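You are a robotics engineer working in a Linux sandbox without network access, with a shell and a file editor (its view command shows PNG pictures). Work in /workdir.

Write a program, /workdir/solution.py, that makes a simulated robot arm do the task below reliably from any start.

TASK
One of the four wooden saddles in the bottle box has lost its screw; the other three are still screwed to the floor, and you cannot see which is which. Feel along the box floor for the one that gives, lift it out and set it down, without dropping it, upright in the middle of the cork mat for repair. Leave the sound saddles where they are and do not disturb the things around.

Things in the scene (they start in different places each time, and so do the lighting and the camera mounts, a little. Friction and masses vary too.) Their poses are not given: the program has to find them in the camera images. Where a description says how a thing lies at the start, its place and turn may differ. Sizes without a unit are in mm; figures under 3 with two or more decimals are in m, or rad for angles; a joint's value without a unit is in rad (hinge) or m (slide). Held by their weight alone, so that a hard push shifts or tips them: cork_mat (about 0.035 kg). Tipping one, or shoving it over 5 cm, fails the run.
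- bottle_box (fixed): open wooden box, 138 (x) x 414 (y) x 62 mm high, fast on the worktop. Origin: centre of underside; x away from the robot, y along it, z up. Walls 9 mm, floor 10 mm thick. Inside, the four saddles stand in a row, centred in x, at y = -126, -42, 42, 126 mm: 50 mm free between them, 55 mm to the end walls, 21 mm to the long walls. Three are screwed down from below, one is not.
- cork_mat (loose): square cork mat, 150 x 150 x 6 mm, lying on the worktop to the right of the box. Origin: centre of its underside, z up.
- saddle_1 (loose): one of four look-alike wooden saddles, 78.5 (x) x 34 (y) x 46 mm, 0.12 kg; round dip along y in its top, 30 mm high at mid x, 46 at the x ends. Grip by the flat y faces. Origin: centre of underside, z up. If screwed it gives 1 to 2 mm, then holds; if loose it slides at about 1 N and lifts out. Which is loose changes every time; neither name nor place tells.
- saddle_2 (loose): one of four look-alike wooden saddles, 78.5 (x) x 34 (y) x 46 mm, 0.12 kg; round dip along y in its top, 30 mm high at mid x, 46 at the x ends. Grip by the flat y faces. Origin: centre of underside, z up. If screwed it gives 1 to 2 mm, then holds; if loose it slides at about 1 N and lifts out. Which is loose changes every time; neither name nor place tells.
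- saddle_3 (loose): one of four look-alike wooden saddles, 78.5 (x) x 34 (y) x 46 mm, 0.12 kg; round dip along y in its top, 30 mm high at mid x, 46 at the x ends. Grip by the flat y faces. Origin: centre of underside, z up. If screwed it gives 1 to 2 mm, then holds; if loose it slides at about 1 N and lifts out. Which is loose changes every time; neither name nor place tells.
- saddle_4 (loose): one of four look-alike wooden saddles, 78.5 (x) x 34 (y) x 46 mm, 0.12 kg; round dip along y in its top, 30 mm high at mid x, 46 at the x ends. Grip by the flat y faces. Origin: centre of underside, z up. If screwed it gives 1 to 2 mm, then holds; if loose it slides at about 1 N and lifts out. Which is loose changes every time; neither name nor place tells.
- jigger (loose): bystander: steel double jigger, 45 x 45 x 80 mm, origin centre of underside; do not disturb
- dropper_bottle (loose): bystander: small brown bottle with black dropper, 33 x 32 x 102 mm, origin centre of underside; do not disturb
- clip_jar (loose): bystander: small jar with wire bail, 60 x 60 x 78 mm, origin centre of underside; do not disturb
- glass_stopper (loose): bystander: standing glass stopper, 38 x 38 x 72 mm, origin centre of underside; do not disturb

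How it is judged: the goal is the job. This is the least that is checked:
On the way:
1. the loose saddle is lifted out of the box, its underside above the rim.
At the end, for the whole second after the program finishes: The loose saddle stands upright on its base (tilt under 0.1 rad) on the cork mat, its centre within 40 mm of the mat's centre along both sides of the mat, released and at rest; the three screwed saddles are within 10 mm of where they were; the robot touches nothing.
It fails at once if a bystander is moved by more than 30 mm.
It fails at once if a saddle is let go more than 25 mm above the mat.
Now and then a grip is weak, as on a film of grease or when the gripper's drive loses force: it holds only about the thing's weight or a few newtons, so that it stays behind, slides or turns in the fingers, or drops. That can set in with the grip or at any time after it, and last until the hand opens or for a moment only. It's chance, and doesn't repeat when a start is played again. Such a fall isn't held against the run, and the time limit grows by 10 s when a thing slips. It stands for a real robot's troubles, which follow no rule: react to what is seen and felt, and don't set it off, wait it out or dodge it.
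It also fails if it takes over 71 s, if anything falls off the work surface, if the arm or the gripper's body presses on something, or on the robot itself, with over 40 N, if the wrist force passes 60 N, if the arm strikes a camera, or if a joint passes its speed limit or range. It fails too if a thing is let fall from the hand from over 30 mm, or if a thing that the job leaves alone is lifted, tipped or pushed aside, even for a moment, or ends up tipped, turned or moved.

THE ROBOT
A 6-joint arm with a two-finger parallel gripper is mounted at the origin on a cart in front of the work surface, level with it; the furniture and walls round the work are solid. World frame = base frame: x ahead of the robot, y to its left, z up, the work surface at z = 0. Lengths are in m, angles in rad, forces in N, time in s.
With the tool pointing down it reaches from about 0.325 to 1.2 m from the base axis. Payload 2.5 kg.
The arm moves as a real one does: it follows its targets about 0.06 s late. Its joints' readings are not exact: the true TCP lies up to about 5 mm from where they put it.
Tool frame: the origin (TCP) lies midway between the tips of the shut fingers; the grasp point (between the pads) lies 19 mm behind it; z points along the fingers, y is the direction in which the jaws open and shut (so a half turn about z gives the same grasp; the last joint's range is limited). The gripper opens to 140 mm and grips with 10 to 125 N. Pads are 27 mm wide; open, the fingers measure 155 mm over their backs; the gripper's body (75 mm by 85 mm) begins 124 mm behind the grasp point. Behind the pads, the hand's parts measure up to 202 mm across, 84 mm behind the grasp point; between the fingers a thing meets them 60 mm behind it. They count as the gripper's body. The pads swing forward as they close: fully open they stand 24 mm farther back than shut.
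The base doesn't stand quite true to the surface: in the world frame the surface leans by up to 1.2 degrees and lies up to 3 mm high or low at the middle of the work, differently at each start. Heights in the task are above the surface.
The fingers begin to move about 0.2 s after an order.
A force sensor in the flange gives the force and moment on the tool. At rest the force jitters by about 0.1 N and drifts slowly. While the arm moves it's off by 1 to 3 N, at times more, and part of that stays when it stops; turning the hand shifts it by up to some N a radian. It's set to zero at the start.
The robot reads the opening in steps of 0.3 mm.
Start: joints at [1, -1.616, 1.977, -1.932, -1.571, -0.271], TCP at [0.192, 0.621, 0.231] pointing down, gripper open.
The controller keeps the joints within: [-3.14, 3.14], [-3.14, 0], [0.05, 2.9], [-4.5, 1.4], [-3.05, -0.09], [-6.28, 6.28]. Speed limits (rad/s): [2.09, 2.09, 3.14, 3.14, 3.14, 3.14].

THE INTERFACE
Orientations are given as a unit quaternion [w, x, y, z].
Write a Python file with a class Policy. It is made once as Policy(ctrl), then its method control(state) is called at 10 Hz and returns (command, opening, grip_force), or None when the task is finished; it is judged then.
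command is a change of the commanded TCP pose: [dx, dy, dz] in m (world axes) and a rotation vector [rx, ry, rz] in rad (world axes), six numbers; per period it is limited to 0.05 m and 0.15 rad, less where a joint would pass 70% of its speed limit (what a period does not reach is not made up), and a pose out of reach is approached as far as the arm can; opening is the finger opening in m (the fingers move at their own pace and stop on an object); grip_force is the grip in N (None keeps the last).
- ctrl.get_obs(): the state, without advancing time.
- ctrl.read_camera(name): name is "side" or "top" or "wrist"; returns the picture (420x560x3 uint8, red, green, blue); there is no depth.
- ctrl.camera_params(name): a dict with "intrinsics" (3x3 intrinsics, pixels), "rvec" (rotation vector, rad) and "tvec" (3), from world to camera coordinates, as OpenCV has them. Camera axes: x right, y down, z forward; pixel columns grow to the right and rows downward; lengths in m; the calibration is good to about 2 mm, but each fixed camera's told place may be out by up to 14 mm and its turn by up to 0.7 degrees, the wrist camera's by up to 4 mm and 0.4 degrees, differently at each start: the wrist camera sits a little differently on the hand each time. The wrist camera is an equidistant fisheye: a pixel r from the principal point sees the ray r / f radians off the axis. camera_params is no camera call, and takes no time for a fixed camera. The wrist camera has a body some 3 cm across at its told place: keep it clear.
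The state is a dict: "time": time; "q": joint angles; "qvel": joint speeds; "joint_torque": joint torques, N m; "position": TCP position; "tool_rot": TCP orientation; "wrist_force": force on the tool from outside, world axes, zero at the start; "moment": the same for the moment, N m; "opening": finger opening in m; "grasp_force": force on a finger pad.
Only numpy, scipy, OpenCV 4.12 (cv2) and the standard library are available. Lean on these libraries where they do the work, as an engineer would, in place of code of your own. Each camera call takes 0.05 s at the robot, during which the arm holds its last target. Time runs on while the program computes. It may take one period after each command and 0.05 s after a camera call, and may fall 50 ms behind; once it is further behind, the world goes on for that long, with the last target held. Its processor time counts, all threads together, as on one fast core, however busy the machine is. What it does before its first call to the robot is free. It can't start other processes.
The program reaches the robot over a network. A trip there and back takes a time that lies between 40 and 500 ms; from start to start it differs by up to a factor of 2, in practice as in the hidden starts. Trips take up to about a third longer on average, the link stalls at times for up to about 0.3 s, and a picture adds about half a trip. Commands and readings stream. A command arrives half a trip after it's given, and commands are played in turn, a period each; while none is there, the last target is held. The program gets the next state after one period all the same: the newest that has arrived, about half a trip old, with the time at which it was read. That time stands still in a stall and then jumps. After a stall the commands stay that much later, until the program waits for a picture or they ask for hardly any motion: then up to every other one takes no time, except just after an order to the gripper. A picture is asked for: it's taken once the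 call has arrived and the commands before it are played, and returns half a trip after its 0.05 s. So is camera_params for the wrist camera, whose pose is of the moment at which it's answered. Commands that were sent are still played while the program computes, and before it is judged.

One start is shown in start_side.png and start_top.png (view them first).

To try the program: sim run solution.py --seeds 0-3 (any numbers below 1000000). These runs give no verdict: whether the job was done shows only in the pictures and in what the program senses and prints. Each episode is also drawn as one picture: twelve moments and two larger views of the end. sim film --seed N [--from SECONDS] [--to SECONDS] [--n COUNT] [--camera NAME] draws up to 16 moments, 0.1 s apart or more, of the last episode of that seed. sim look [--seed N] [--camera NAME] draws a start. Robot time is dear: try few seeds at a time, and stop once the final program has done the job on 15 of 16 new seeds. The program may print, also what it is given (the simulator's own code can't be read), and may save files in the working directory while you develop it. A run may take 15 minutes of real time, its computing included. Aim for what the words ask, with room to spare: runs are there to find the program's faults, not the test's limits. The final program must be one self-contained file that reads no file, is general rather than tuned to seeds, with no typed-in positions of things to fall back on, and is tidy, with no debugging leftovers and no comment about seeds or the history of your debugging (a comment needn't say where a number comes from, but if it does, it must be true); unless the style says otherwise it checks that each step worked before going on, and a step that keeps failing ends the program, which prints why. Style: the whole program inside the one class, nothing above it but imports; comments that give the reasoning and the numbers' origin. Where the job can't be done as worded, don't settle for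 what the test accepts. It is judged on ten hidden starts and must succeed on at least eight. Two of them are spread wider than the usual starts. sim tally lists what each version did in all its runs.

View /workdir/start_side.png

View /workdir/start_top.png

```bash
cd /workdir; ls -la; sim --help; sim run --help; sim look --help; sim film --help; nproc; python3 -c "import cv2,scipy,numpy;print(cv2.__version__,scipy.__version__,numpy.__version__)"
```

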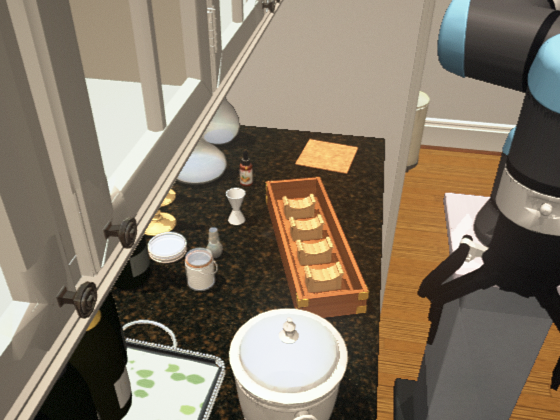

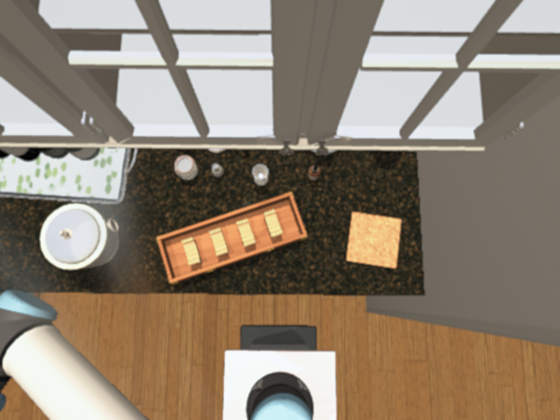

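```text
total 652
drwxr-xr-x  3 agent agent   4096 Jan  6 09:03 .
drwxr-xr-x 23 root  root    4096 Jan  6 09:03 ..
drwxr-xr-x  2 agent agent   4096 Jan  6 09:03 pics
-rw-r--r--  1 agent agent 382304 Jan  1  1970 start_side.png
-rw-r--r--  1 agent agent 266611 Jan  1  1970 start_top.png
usage: sim [-h] {run,look,film,tally} ...

positional arguments:
  {run,look,film,tally}

options:
  -h, --help            show this help message and exit
usage: sim run [-h] [--seeds SEEDS] [--film] program

positional arguments:
  program

options:
  -h, --help     show this help message and exit
  --seeds SEEDS
  --film
usage: sim look [-h] [--seed SEED] [--camera CAMERA]

options:
  -h, --help       show this help message and exit
  --seed SEED
  --camera CAMERA
usage: sim film [-h] [--seed SEED] [--from START] [--to STOP] [--n N]
                [--camera CAMERA]

options:
  -h, --help       show this help message and exit
  --seed SEED
  --from START
  --to STOP
  --n N
  --camera CAMERA
4
4.12.0 1.16.1 2.3.5
```

```bash
cd /workdir; for s in 0 1 2 3 4 5; do sim look --seed $s --camera top; done; sim look --seed 0 --camera wrist; sim look --seed 0; ls pics; sim tally
```

```text
picture: /workdir/pics/look_1.png
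picture: /workdir/pics/look_2.png
picture: /workdir/pics/look_3.png
picture: /workdir/pics/look_4.png
picture: /workdir/pics/look_5.png
picture: /workdir/pics/look_6.png
picture: /workdir/pics/look_7.png
picture: /workdir/pics/look_8.png
look_1.png
look_2.png
look_3.png
look_4.png
look_5.png
look_6.png
look_7.png
look_8.png
no runs yet
```

```bash
cd /workdir; python3 -c "
import cv2,numpy as np
I=[cv2.imread(f'pics/look_{i}.png') for i in range(1,9)]
print([i.shape for i in I])
I=[cv2.resize(i,(560,420)) for i in I]
cv2.imwrite('m.png',np.vstack([np.hstack(I[:3]),np.hstack(I[3:6]),np.hstack(I[6:]+[I[0]*0])]))"
```

View /workdir/m.png

```text
[(420, 560, 3), (420, 560, 3), (420, 560, 3), (420, 560, 3), (420, 560, 3), (420, 560, 3), (420, 560, 3), (420, 560, 3)]
```

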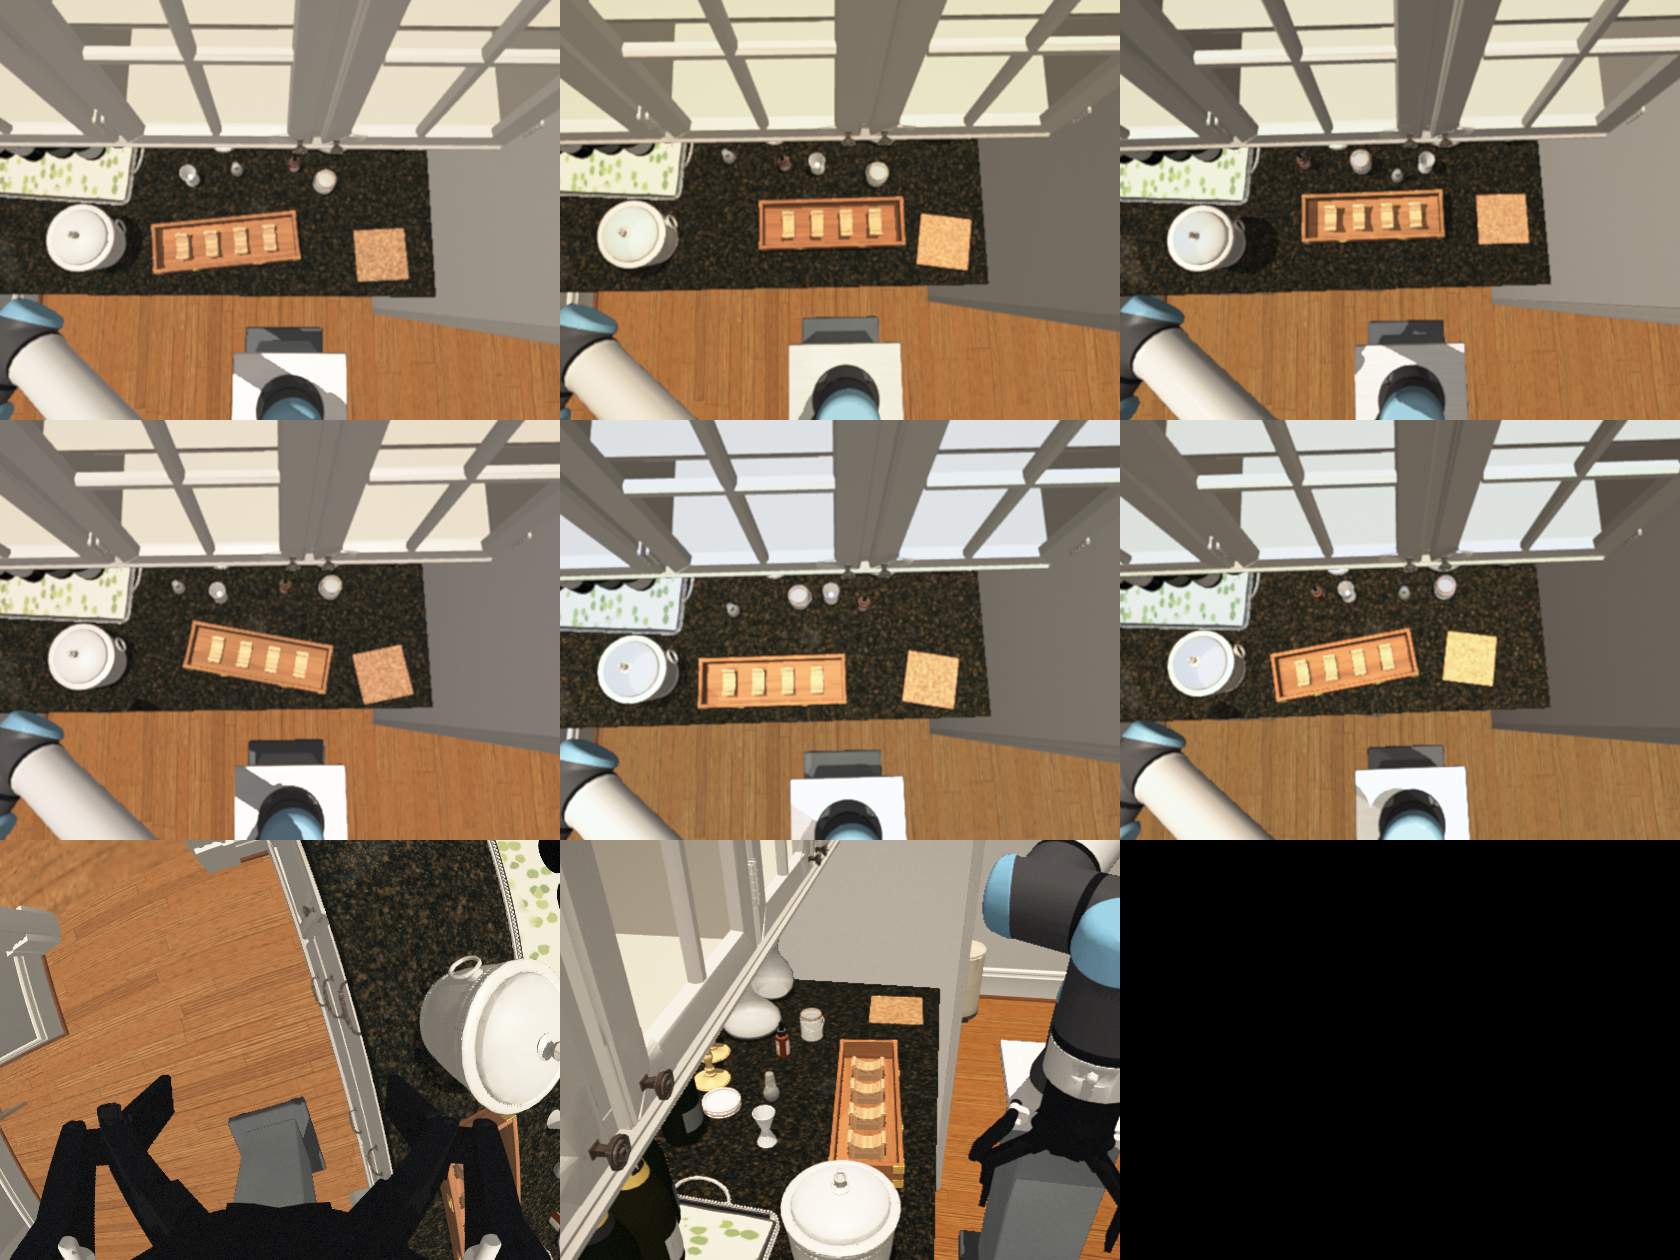

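```bash
cd /workdir; mkdir -p d; cat > probe0.py <<'E'
import numpy as np, cv2, pickle, time
class Policy:
    def __init__(s, ctrl):
        s.c=ctrl
    def control(s, st):
        np.set_printoptions(precision=4,suppress=True)
        print(st)
        D={'st':st}
        for n in ('top','side','wrist'):
            im=s.c.read_camera(n); p=s.c.camera_params(n); D[n]=(im,p)
            R=cv2.Rodrigues(np.array(p['rvec']))[0]
            print(n,p,-R.T@np.array(p['tvec']),R, s.c.get_obs()['time'])
        pickle.dump(D,open('d/p0_%d.pkl'%(time.time()*1000),'wb'))
        return None
E
sim run probe0.py --seeds 0; ls d pics
```

```text
seed 0: ran (1.75 s)
  peaks (forces smoothed over 0.04 s; joint_speed as a share of its limit): {'wrist_N': 0.03, 'joint_speed': 0.0}
  printed:
    {'time': 0.0, 'q': array([ 1.    , -1.6163,  1.9774, -1.9319, -1.5708, -0.271 ]), 'qvel': array([ 0.001 , -0.0005, -0.0017, -0.0004, -0.0012,  0.    ]), 'joint_torque': array([  0.04  , -41.2447, -44.4839,  -4.2538,  -0.0281,   0.0043]), 'position': array([0.192 , 0.621 , 0.2312]), 'tool_rot': array([ 0.    ,  0.8048,  0.5936, -0.    ]), 'wrist_force': array([0., 0., 0.]), 'moment': array([-0.    , -0.0005,  0.0003]), 'grasp_force': 0.0, 'opening': 0.14014000000000001}
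    top {'intrinsics': array([[446.9408,   0.    , 276.6681],
           [  0.    , 446.9408, 208.2134],
           [  0.    ,   0.    ,   1.    ]]), 'rvec': array([ 2.1126, -2.1211,  0.1937]), 'tvec': array([0.0399, 0.5685, 1.2517])} [0.3201 0.0265 1.3373] [[-0.0031 -1.     -0.0093]
     [-0.9817  0.0048 -0.1903]
     [ 0.1903  0.0085 -0.9817]] 0.1083
    side {'intrinsics': array([[544.5751,   0.    , 280.791 ],
           [  0.    , 544.5751, 207.4138],
           [  0.    ,   0.    ,   1.    ]]), 'rvec': array([ 0.2121, -2.7169,  1.3969]), 'tvec': array([0.5411, 0.069 , 1.2868])} [0.3685 1.0791 0.8081] [[-0.9873 -0.1588 -0.0072]
     [-0.0865  0.5749 -0.8136]
     [ 0.1334 -0.8026 -0.5814]] 0.2417
    wrist {'intrinsics': array([[333.6508,   0.    , 281.1396],
           [  0.    , 333.6508, 208.4678],
           [  0.    ,   0.    ,   1.    ]]), 'rvec': array([-2.8916,  0.4354,  0.0467]), 'tvec': array([-0.0036,  0.6059,  0.6013])} [0.2157 0.6893 0.4551] [[ 0.9557 -0.2944  0.0008]
     [-0.2875 -0.9327  0.2176]
     [-0.0633 -0.2082 -0.976 ]] 0.425
1 run
d:
p0_1799226686779.pkl

pics:
look_1.png
look_2.png
look_3.png
look_4.png
look_5.png
look_6.png
look_7.png
look_8.png
```

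```bash
cd /workdir; cat > geo.py <<'E'
import pickle,glob,cv2,numpy as np
np.set_printoptions(precision=3,suppress=True)
D=pickle.load(open(glob.glob('d/p0_*')[0],'rb'))
def ray(n,u,v):
    p=D[n][1];R=cv2.Rodrigues(p['rvec'])[0];c=-R.T@p['tvec'];K=p['intrinsics']
    d=np.array([(u-K[0,2])/K[0,0],(v-K[1,2])/K[1,1],1.])
    if n=='wrist':
        r=np.hypot(*d[:2]); d=np.r_[d[:2]/r*np.sin(r),np.cos(r)]
    d=R.T@d; return c,d/np.linalg.norm(d)
def pl(n,u,v,z=0):
    c,d=ray(n,u,v);return c+d*(z-c[2])/d[2]
def tri(*a):
    A=0;b=0
    for x in a:
        c,d=ray(*x);P=np.eye(3)-np.outer(d,d);A=A+P;b=b+P@c
    p=np.linalg.solve(A,b);return p,[np.linalg.norm(np.cross(p-ray(*x)[0],ray(*x)[1])) for x in a]
print('knob',tri(('top',299,148),('side',256,17)),tri(('top',337,148),('side',262,10)))
print('bucket knob',tri(('top',74,235),('side',281,335),('wrist',548,205)))
print('wall',pl('top',435,296),pl('top',428,152),pl('side',380,150))
print('front',pl('top',200,294),'box',pl('top',226,241,.06),'mat',pl('top',381,255))
print('bucket',pl('top',115,238,.2),pl('top',80,272,.2),pl('top',80,204,.2))
for z in (.35,.4,.45,.5):print(pl('top',200,147,z),pl('side',130,215,z))
cv2.imwrite('m.png',np.hstack([cv2.resize(D[n][0][...,::-1],None,fx=1.7,fy=1.7,interpolation=cv2.INTER_CUBIC) for n in('top','side')]))
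E
python3 geo.py
```

View /workdir/m.png

```text
knob (array([ 0.602, -0.011,  0.485]), [np.float64(0.005216865179481402), np.float64(0.0052168651794815704)]) (array([ 0.604, -0.088,  0.477]), [np.float64(0.00503511514112315), np.float64(0.005035115141123194)])
bucket knob (array([0.464, 0.556, 0.199]), [np.float64(0.009531306695422756), np.float64(0.006955218575880522), np.float64(0.00453742331717851)])
wall [ 0.315 -0.424  0.   ] [ 0.755 -0.434  0.   ] [ 0.308 -0.372  0.   ]
front [0.323 0.265 0.   ] box [0.472 0.183 0.06 ] mat [ 0.436 -0.272  0.   ]
bucket [0.465 0.452 0.2  ] [0.378 0.535 0.2  ] [0.554 0.549 0.2  ]
[0.657 0.212 0.35 ] [0.683 0.497 0.35 ]
[0.64  0.203 0.4  ] [0.649 0.56  0.4  ]
[0.623 0.193 0.45 ] [0.614 0.624 0.45 ]
[0.606 0.184 0.5  ] [0.58  0.688 0.5  ]
```

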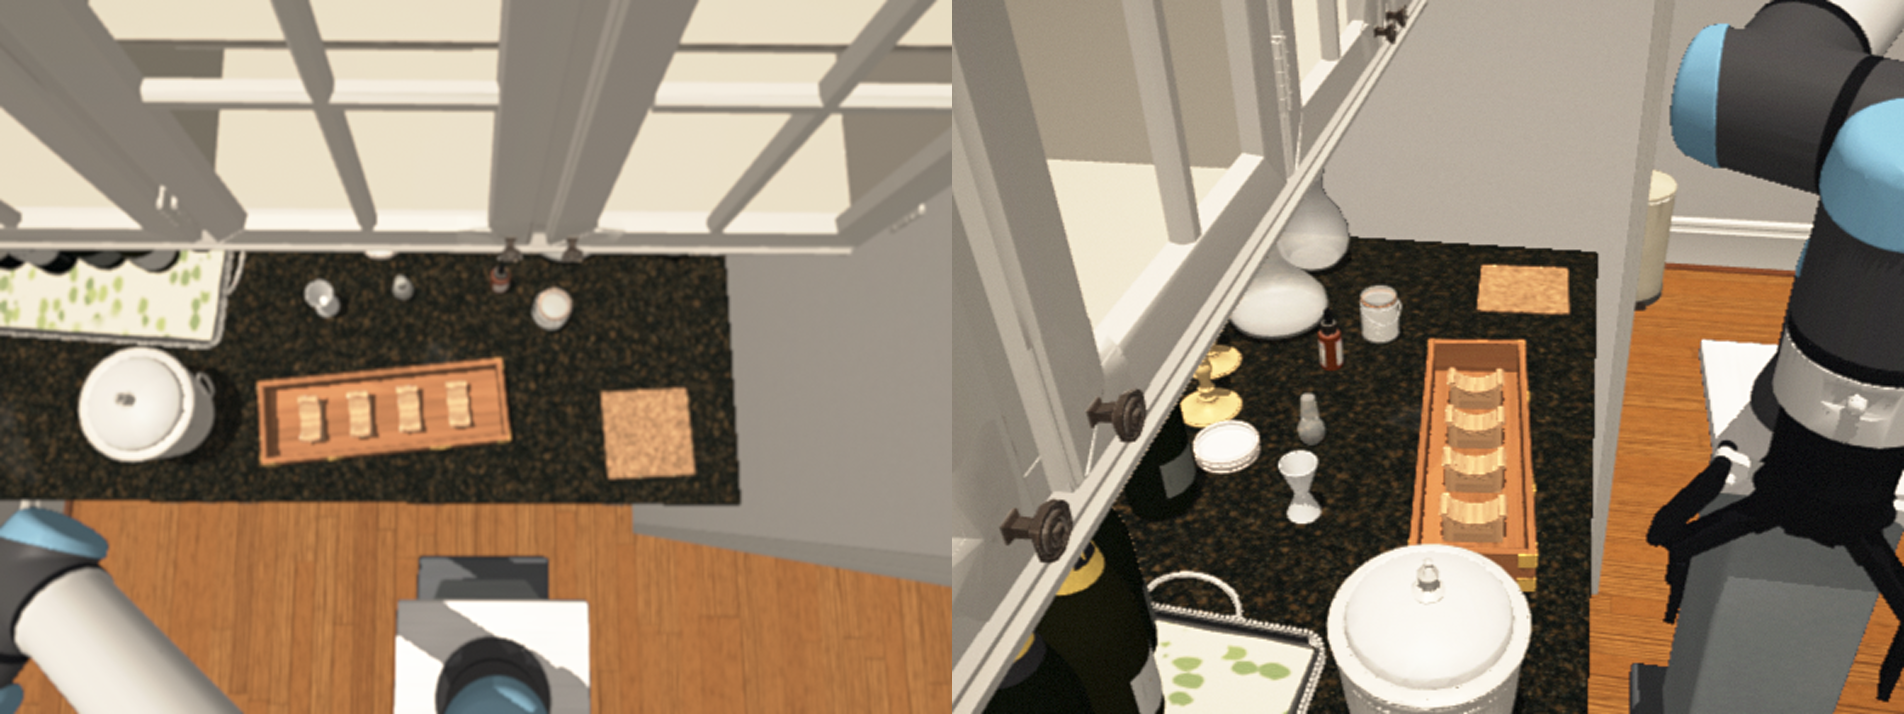

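```bash
cd /workdir; cat > probe1.py <<'E'
import numpy as np, cv2, pickle, time
from scipy.spatial.transform import Rotation as Rot
class Policy:
    def __init__(s, ctrl):
        s.c=ctrl; s.g=None; s.open=0.14; s.F=20; s.log=[]; s.pics=[]; s.tag=''
    def control(s, st):
        s.st=st
        if s.g is None:
            s.p=np.array(st['position']); s.R=Rot.from_quat(st['tool_rot'],scalar_first=True); s.g=s.job()
        s.log.append((s.tag,s.p.copy(),s.open,st))
        c=next(s.g,None)
        if c is None:
            pickle.dump((s.log,s.pics),open('d/p1.pkl','wb')); return None
        return c,s.open,s.F
    def step(s,p,R):
        c=np.r_[p-s.p,(R*s.R.inv()).as_rotvec()]; s.p=p.copy(); s.R=R; return c
    def wait(s,n):
        for _ in range(n): yield np.zeros(6)
    def move(s,p,R=None,v=.25):
        R=s.R if R is None else R; p0,R0=s.p,s.R; w=(R*R0.inv()).as_rotvec()
        d=np.linalg.norm(p-p0)
        n=int(np.ceil(10*max(1.57*d/v,1.57*np.linalg.norm(w)/1.0,2.2*np.sqrt(d/1.),.2)))
        for i in range(1,n+1):
            u=.5-.5*np.cos(np.pi*i/n); yield s.step(p0+u*(p-p0),Rot.from_rotvec(u*w)*R0)
    def shot(s,n):
        im=s.c.read_camera(n); p=s.c.camera_params(n); s.pics.append((s.tag,n,im,p,s.c.get_obs())); return n,im,p
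    def proj(s,sh,P):
        n,im,p=sh; Q=Rot.from_rotvec(p['rvec']).apply(P.reshape(-1,3))+p['tvec'];K=p['intrinsics']
        if n=='wrist':
            r=np.hypot(Q[:,0],Q[:,1])+1e-9; k=np.arctan2(r,Q[:,2])/r
        else: k=1/Q[:,2]
        return (Q[:,:2]*k[:,None]*K[0,0]+K[:2,2]).reshape(P.shape[:-1]+(2,)).astype(np.float32)
    def find(s,sh,size,z,c,half,res=.004):
        xs=c[0]+np.arange(-half[0],half[0],res); ys=c[1]+np.arange(-half[1],half[1],res)
        X,Y=np.meshgrid(xs,ys,indexing='ij'); im=cv2.remap(sh[1],s.proj(sh,np.dstack([X,Y,0*X+z])),None,cv2.INTER_LINEAR).astype(np.float32)
        m=((im[...,0]-im[...,2]>35)&(im[...,0]>100)).astype(np.float32)
        best=(-9,)
        for a in np.radians(np.arange(-45,45,2)):
            h=np.ceil((np.abs([[np.cos(a),np.sin(a)],[np.sin(a),np.cos(a)]])@size/2+.02)/res).astype(int)
            U,V=np.mgrid[-h[0]:h[0]+1,-h[1]:h[1]+1]*res
            d=np.maximum(abs(U*np.cos(a)+V*np.sin(a))-size[0]/2,abs(-U*np.sin(a)+V*np.cos(a))-size[1]/2)
            i=d<0;o=(d>=0)&(d<.018);T=(i/i.sum()-o/o.sum()).astype(np.float32)
            _,v,_,l=cv2.minMaxLoc(cv2.matchTemplate(m,T,cv2.TM_CCORR))
            if v>best[0]:best=(v,xs[l[1]+h[0]],ys[l[0]+h[1]],a)
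        print(sh[0],np.round(best,3));return best[1:]
    def job(s):
        top=s.shot('top')
        bx,by,a=s.find(top,np.array([.138,.414]),.05,(.5,0),(.3,.6))
        mx,my,_=s.find(top,np.array([.15,.15]),.006,(.5,0),(.3,.6))
        R=Rot.from_euler('z',a)*Rot.from_euler('y',-.14)*Rot.from_euler('x',np.pi)
        s.open=.052
        yield from s.move(np.array([bx-.04,by+.05,.231]),R,.4)
        yield from s.move(np.array([bx-.04,by,.15]),R)
        yield from s.wait(4); s.tag='survey'
        print(s.p,s.st['position'],(s.R*Rot.from_quat(s.st['tool_rot'],scalar_first=True).inv()).as_rotvec())
        bx,by,a=s.find(s.shot('wrist'),np.array([.138,.414]),.062,(bx,by),(.18,.3),.002)
        R=Rot.from_euler('z',a)*Rot.from_euler('y',-.14)*Rot.from_euler('x',np.pi)
        ey=np.array([-np.sin(a),np.cos(a),0]);z=np.array([0,0,1.])
        for k,y in enumerate((.126,.042,-.042,-.126)):
            c=np.array([bx,by,0])+y*ey; s.tag='hover%d'%k
            yield from s.move(c+.08*z,R); yield from s.wait(3); s.shot('wrist')
            s.tag='down%d'%k
            yield from s.move(c+.026*z,R,.08); yield from s.wait(3); s.shot('wrist'); 
            if k==0:
                s.shot('side'); s.tag='floor'
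                yield from s.wait(2); f0=s.st['wrist_force']
                while s.p[2]>0 and abs((s.st['wrist_force']-f0)[2])<6: yield s.step(s.p-.0007*z,R)
                yield from s.wait(2)
                zf=s.p[2]; 
            yield from s.move(c+(zf+.008)*z,R,.08); yield from s.wait(3)
            f0=s.st['wrist_force']; s.tag='push%d'%k; hit=False
            for i in range(22):
                yield s.step(s.p-.0008*ey,R)
                if (s.st['wrist_force']-f0)@ey>8: hit=True;break
            yield from s.wait(3); s.shot('wrist')
            if not hit: break
            yield from s.move(c+s.p[2]*z); yield from s.move(c+.08*z)
        s.tag='grip'
        yield from s.move(s.p+.009*ey); s.open=0; s.F=40
        yield from s.wait(10); s.shot('wrist'); s.tag='lift';f0=s.st['wrist_force']
        for i in range(6):
            yield s.step(s.p+.001*z,R)
        yield from s.wait(3)
        if abs(s.st['wrist_force']-f0)[2]>8: return
        yield from s.move(s.p+.065*z,R,.1); yield from s.wait(3); s.shot('wrist');s.tag='carry'
        yield from s.move(np.array([mx,my,s.p[2]])); yield from s.wait(3); s.shot('wrist');s.shot('side');s.tag='lower'
        yield from s.move(np.array([mx,my,zf+.016]));yield from s.wait(3);f0=s.st['wrist_force']
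        while s.p[2]>0 and abs((s.st['wrist_force']-f0)[2])<5: yield s.step(s.p-.001*z,R)
        s.shot('wrist'); s.open=.06; s.tag='open'; yield from s.wait(8); s.shot('wrist')
        yield from s.move(s.p+.08*z,R,.1); yield from s.wait(3); s.shot('wrist');s.shot('side');s.shot('top')
E
sim run probe1.py --seeds 0; ls pics
```

```text
seed 0: stopped at 3.41 s: the program stopped with an error, or used up its computing time (3.41 s, 0.08 s of it while the program computed)
  peaks (forces smoothed over 0.04 s; joint_speed as a share of its limit): {'wrist_N': 1.72, 'joint_speed': 0.36}
  printed:
    Traceback (most recent call last):
      File "/workdir/probe1.py", line 11, in control
        c=next(s.g,None)
      File "/workdir/probe1.py", line 56, in job
        bx,by,a=s.find(s.shot('wrist'),np.array([.138,.414]),.062,(bx,by),(.18,.3),.002)
                ~~~~~~^^^^^^^^^^^^^^^^^^^^^^^^^^^^^^^^^^^^^^^^^^^^^^^^^^^^^^^^^^^^^^^^^^
      File "/workdir/probe1.py", line 43, in find
        _,v,_,l=cv2.minMaxLoc(cv2.matchTemplate(m,T,cv2.TM_CCORR))
                              ~~~~~~~~~~~~~~~~~^^^^^^^^^^^^^^^^^^
    cv2.error: OpenCV(4.12.0) /io/opencv/modules/imgproc/src/templmatch.cpp:1179: error: (-215:Assertion failed) _img.size().height <= _templ.size().height && _img.size().width <= _templ.size().width in function 'matchTemplate'
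    
    top [0.737 0.472 0.188 0.087]
    top [ 0.882  0.436 -0.272  0.052]
    [0.432 0.188 0.15 ] [0.43200717 0.18800458 0.15001061] [7.55721505e-07 3.79482901e-05 3.67065733e-05]
seed 0 drawn, picture: /workdir/pics/film_2_0.png
1 run
film_2_0.png
look_1.png
look_2.png
look_3.png
look_4.png
look_5.png
look_6.png
look_7.png
look_8.png
```

```bash
cd /workdir; sed -i 's/(.18,.3),.002/(.24,.3),.003/' probe1.py; sim run probe1.py --seeds 0; cat > show1.py <<'E'
import pickle,cv2,numpy as np
np.set_printoptions(precision=2,suppress=True,linewidth=200)
log,pics=pickle.load(open('d/p1.pkl','rb'))
for tag,p,o,st in log:
    if tag and tag[:4] not in('hove',): print(tag,'%.2f'%st['time'],p*1000,(st['position']-p)*1000,st['wrist_force'],st['moment'],'%.1f %.1f'%(st['opening']*1000,st['grasp_force']))
I=[cv2.putText(p[2][...,::-1].copy(),p[0],(5,20),0,.7,(0,255,0),2) for p in pics[1:]]
while len(I)%4:I.append(I[0]*0)
cv2.imwrite('m.png',np.vstack([np.hstack(I[i:i+4]) for i in range(0,len(I),4)]))
E
python3 show1.py > o.txt; wc o.txt; head -c 29000 o.txt
```

View /workdir/m.png

```text
seed 0: stopped at 29.61 s: the force at the wrist passed 60 N (29.61 s, 0.14 s of it while the program computed)
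  peaks (forces smoothed over 0.04 s; joint_speed as a share of its limit): {'wrist_N': 61.2, 'joint_speed': 0.36}
  printed:
    top [0.737 0.472 0.188 0.087]
    top [ 0.882  0.436 -0.272  0.052]
    [0.432 0.188 0.15 ] [0.43200717 0.18800458 0.15001061] [7.55721505e-07 3.79482901e-05 3.67065733e-05]
    wrist [0.863 0.457 0.191 0.122]
seed 0 drawn, picture: /workdir/pics/film_3_0.png
1 run
0 0 0 o.txt
Traceback (most recent call last):
  File "/workdir/show1.py", line 3, in <module>
    log,pics=pickle.load(open('d/p1.pkl','rb'))
                         ~~~~^^^^^^^^^^^^^^^^^
FileNotFoundError: [Errno 2] No such file or directory: 'd/p1.pkl'
```

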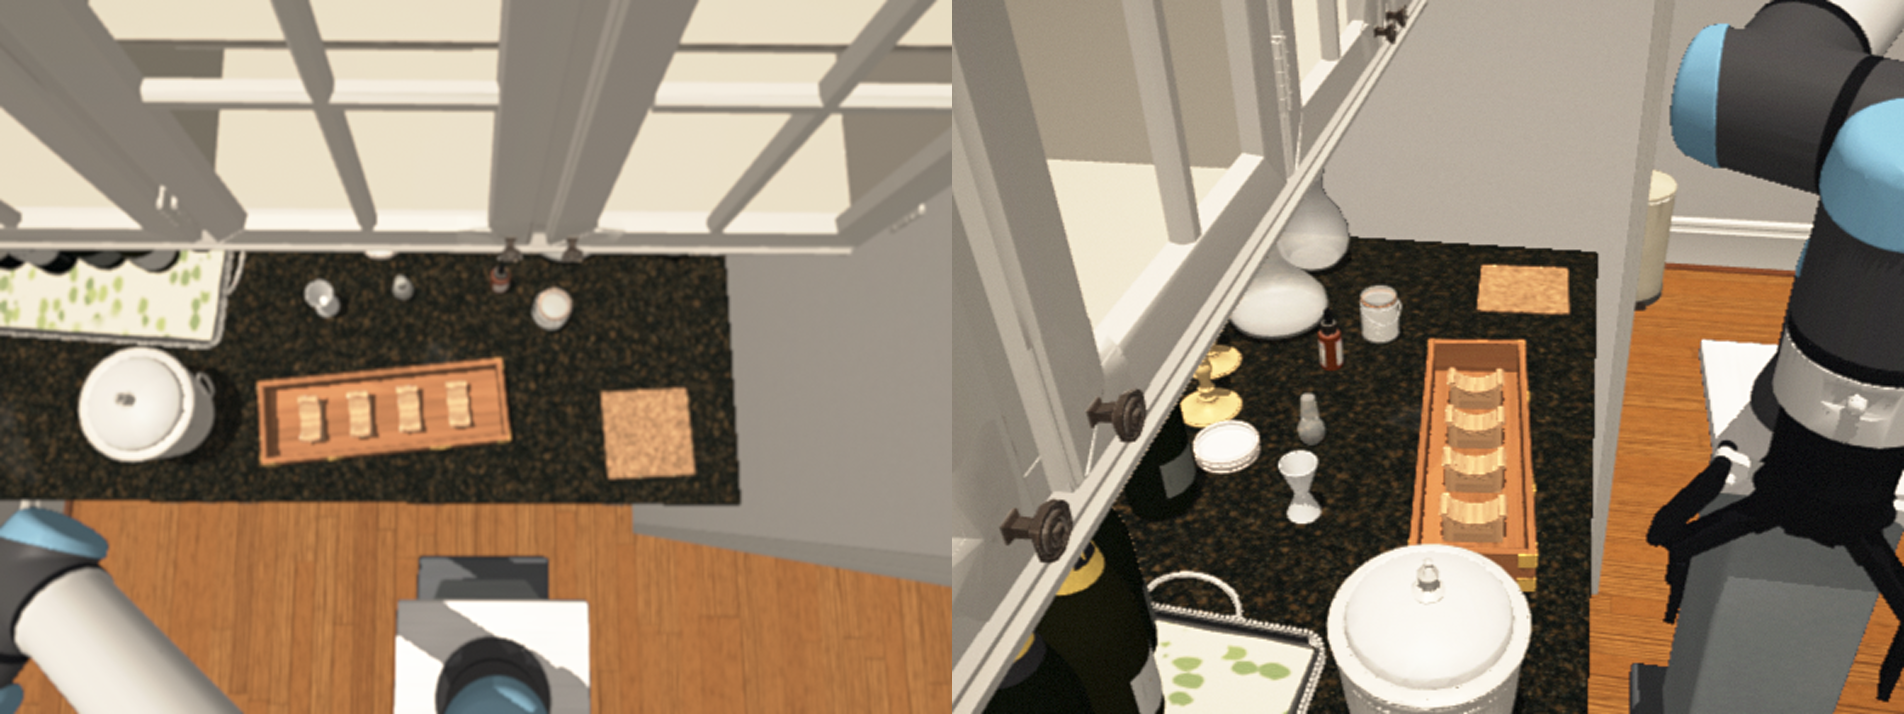

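View /workdir/pics/film_3_0.png

```bash
cd /workdir; sim film --seed 0 --from 3.3 --to 29.6 --n 16 --camera wrist
```

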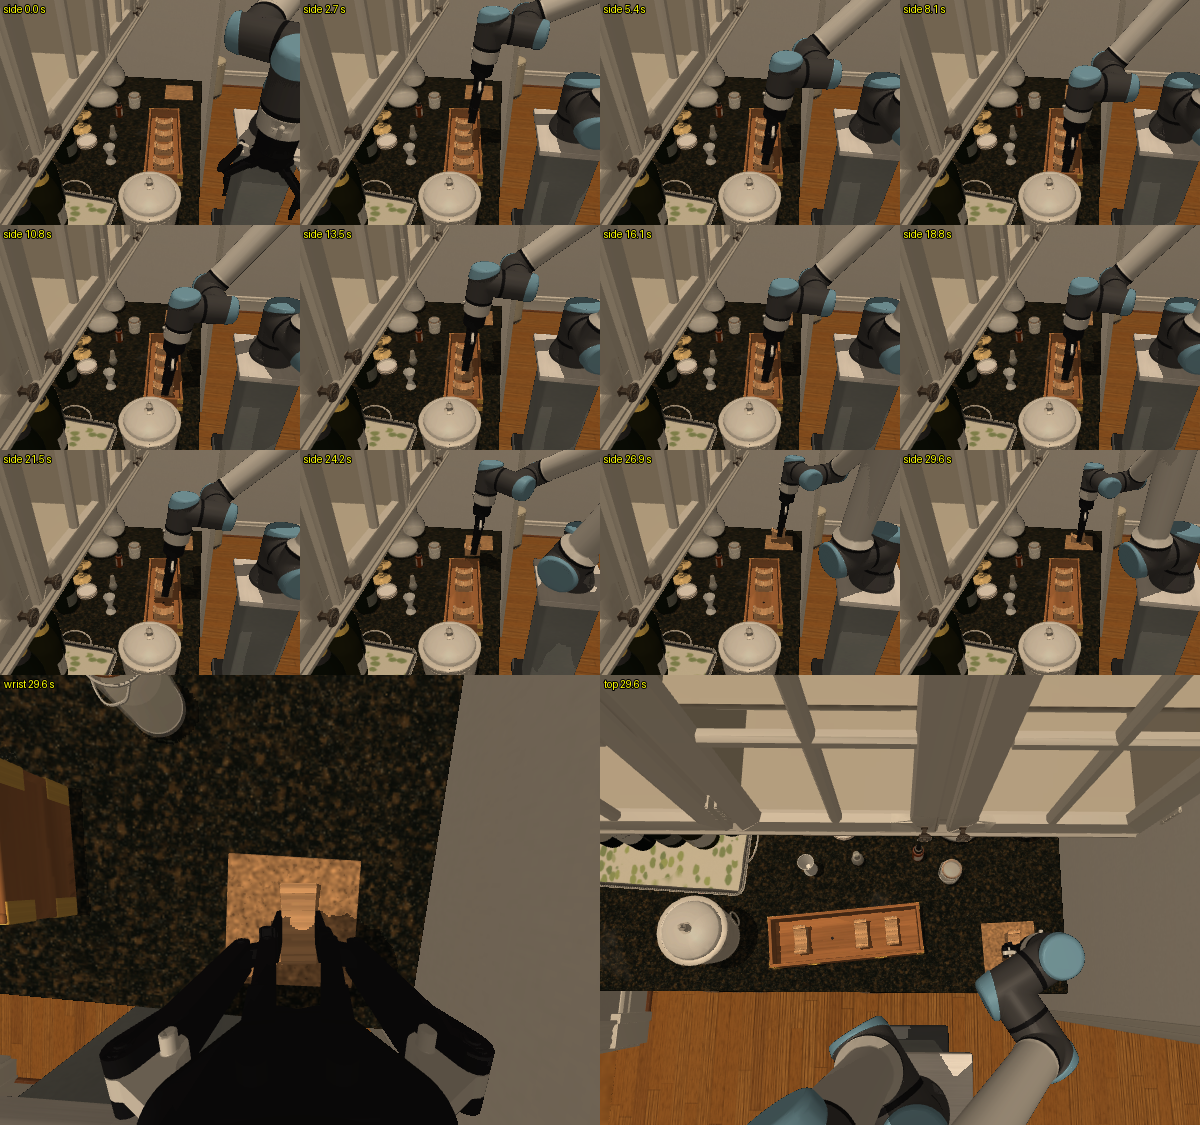

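```text
picture: /workdir/pics/part_0_0.png
```

View /workdir/pics/part_0_0.png

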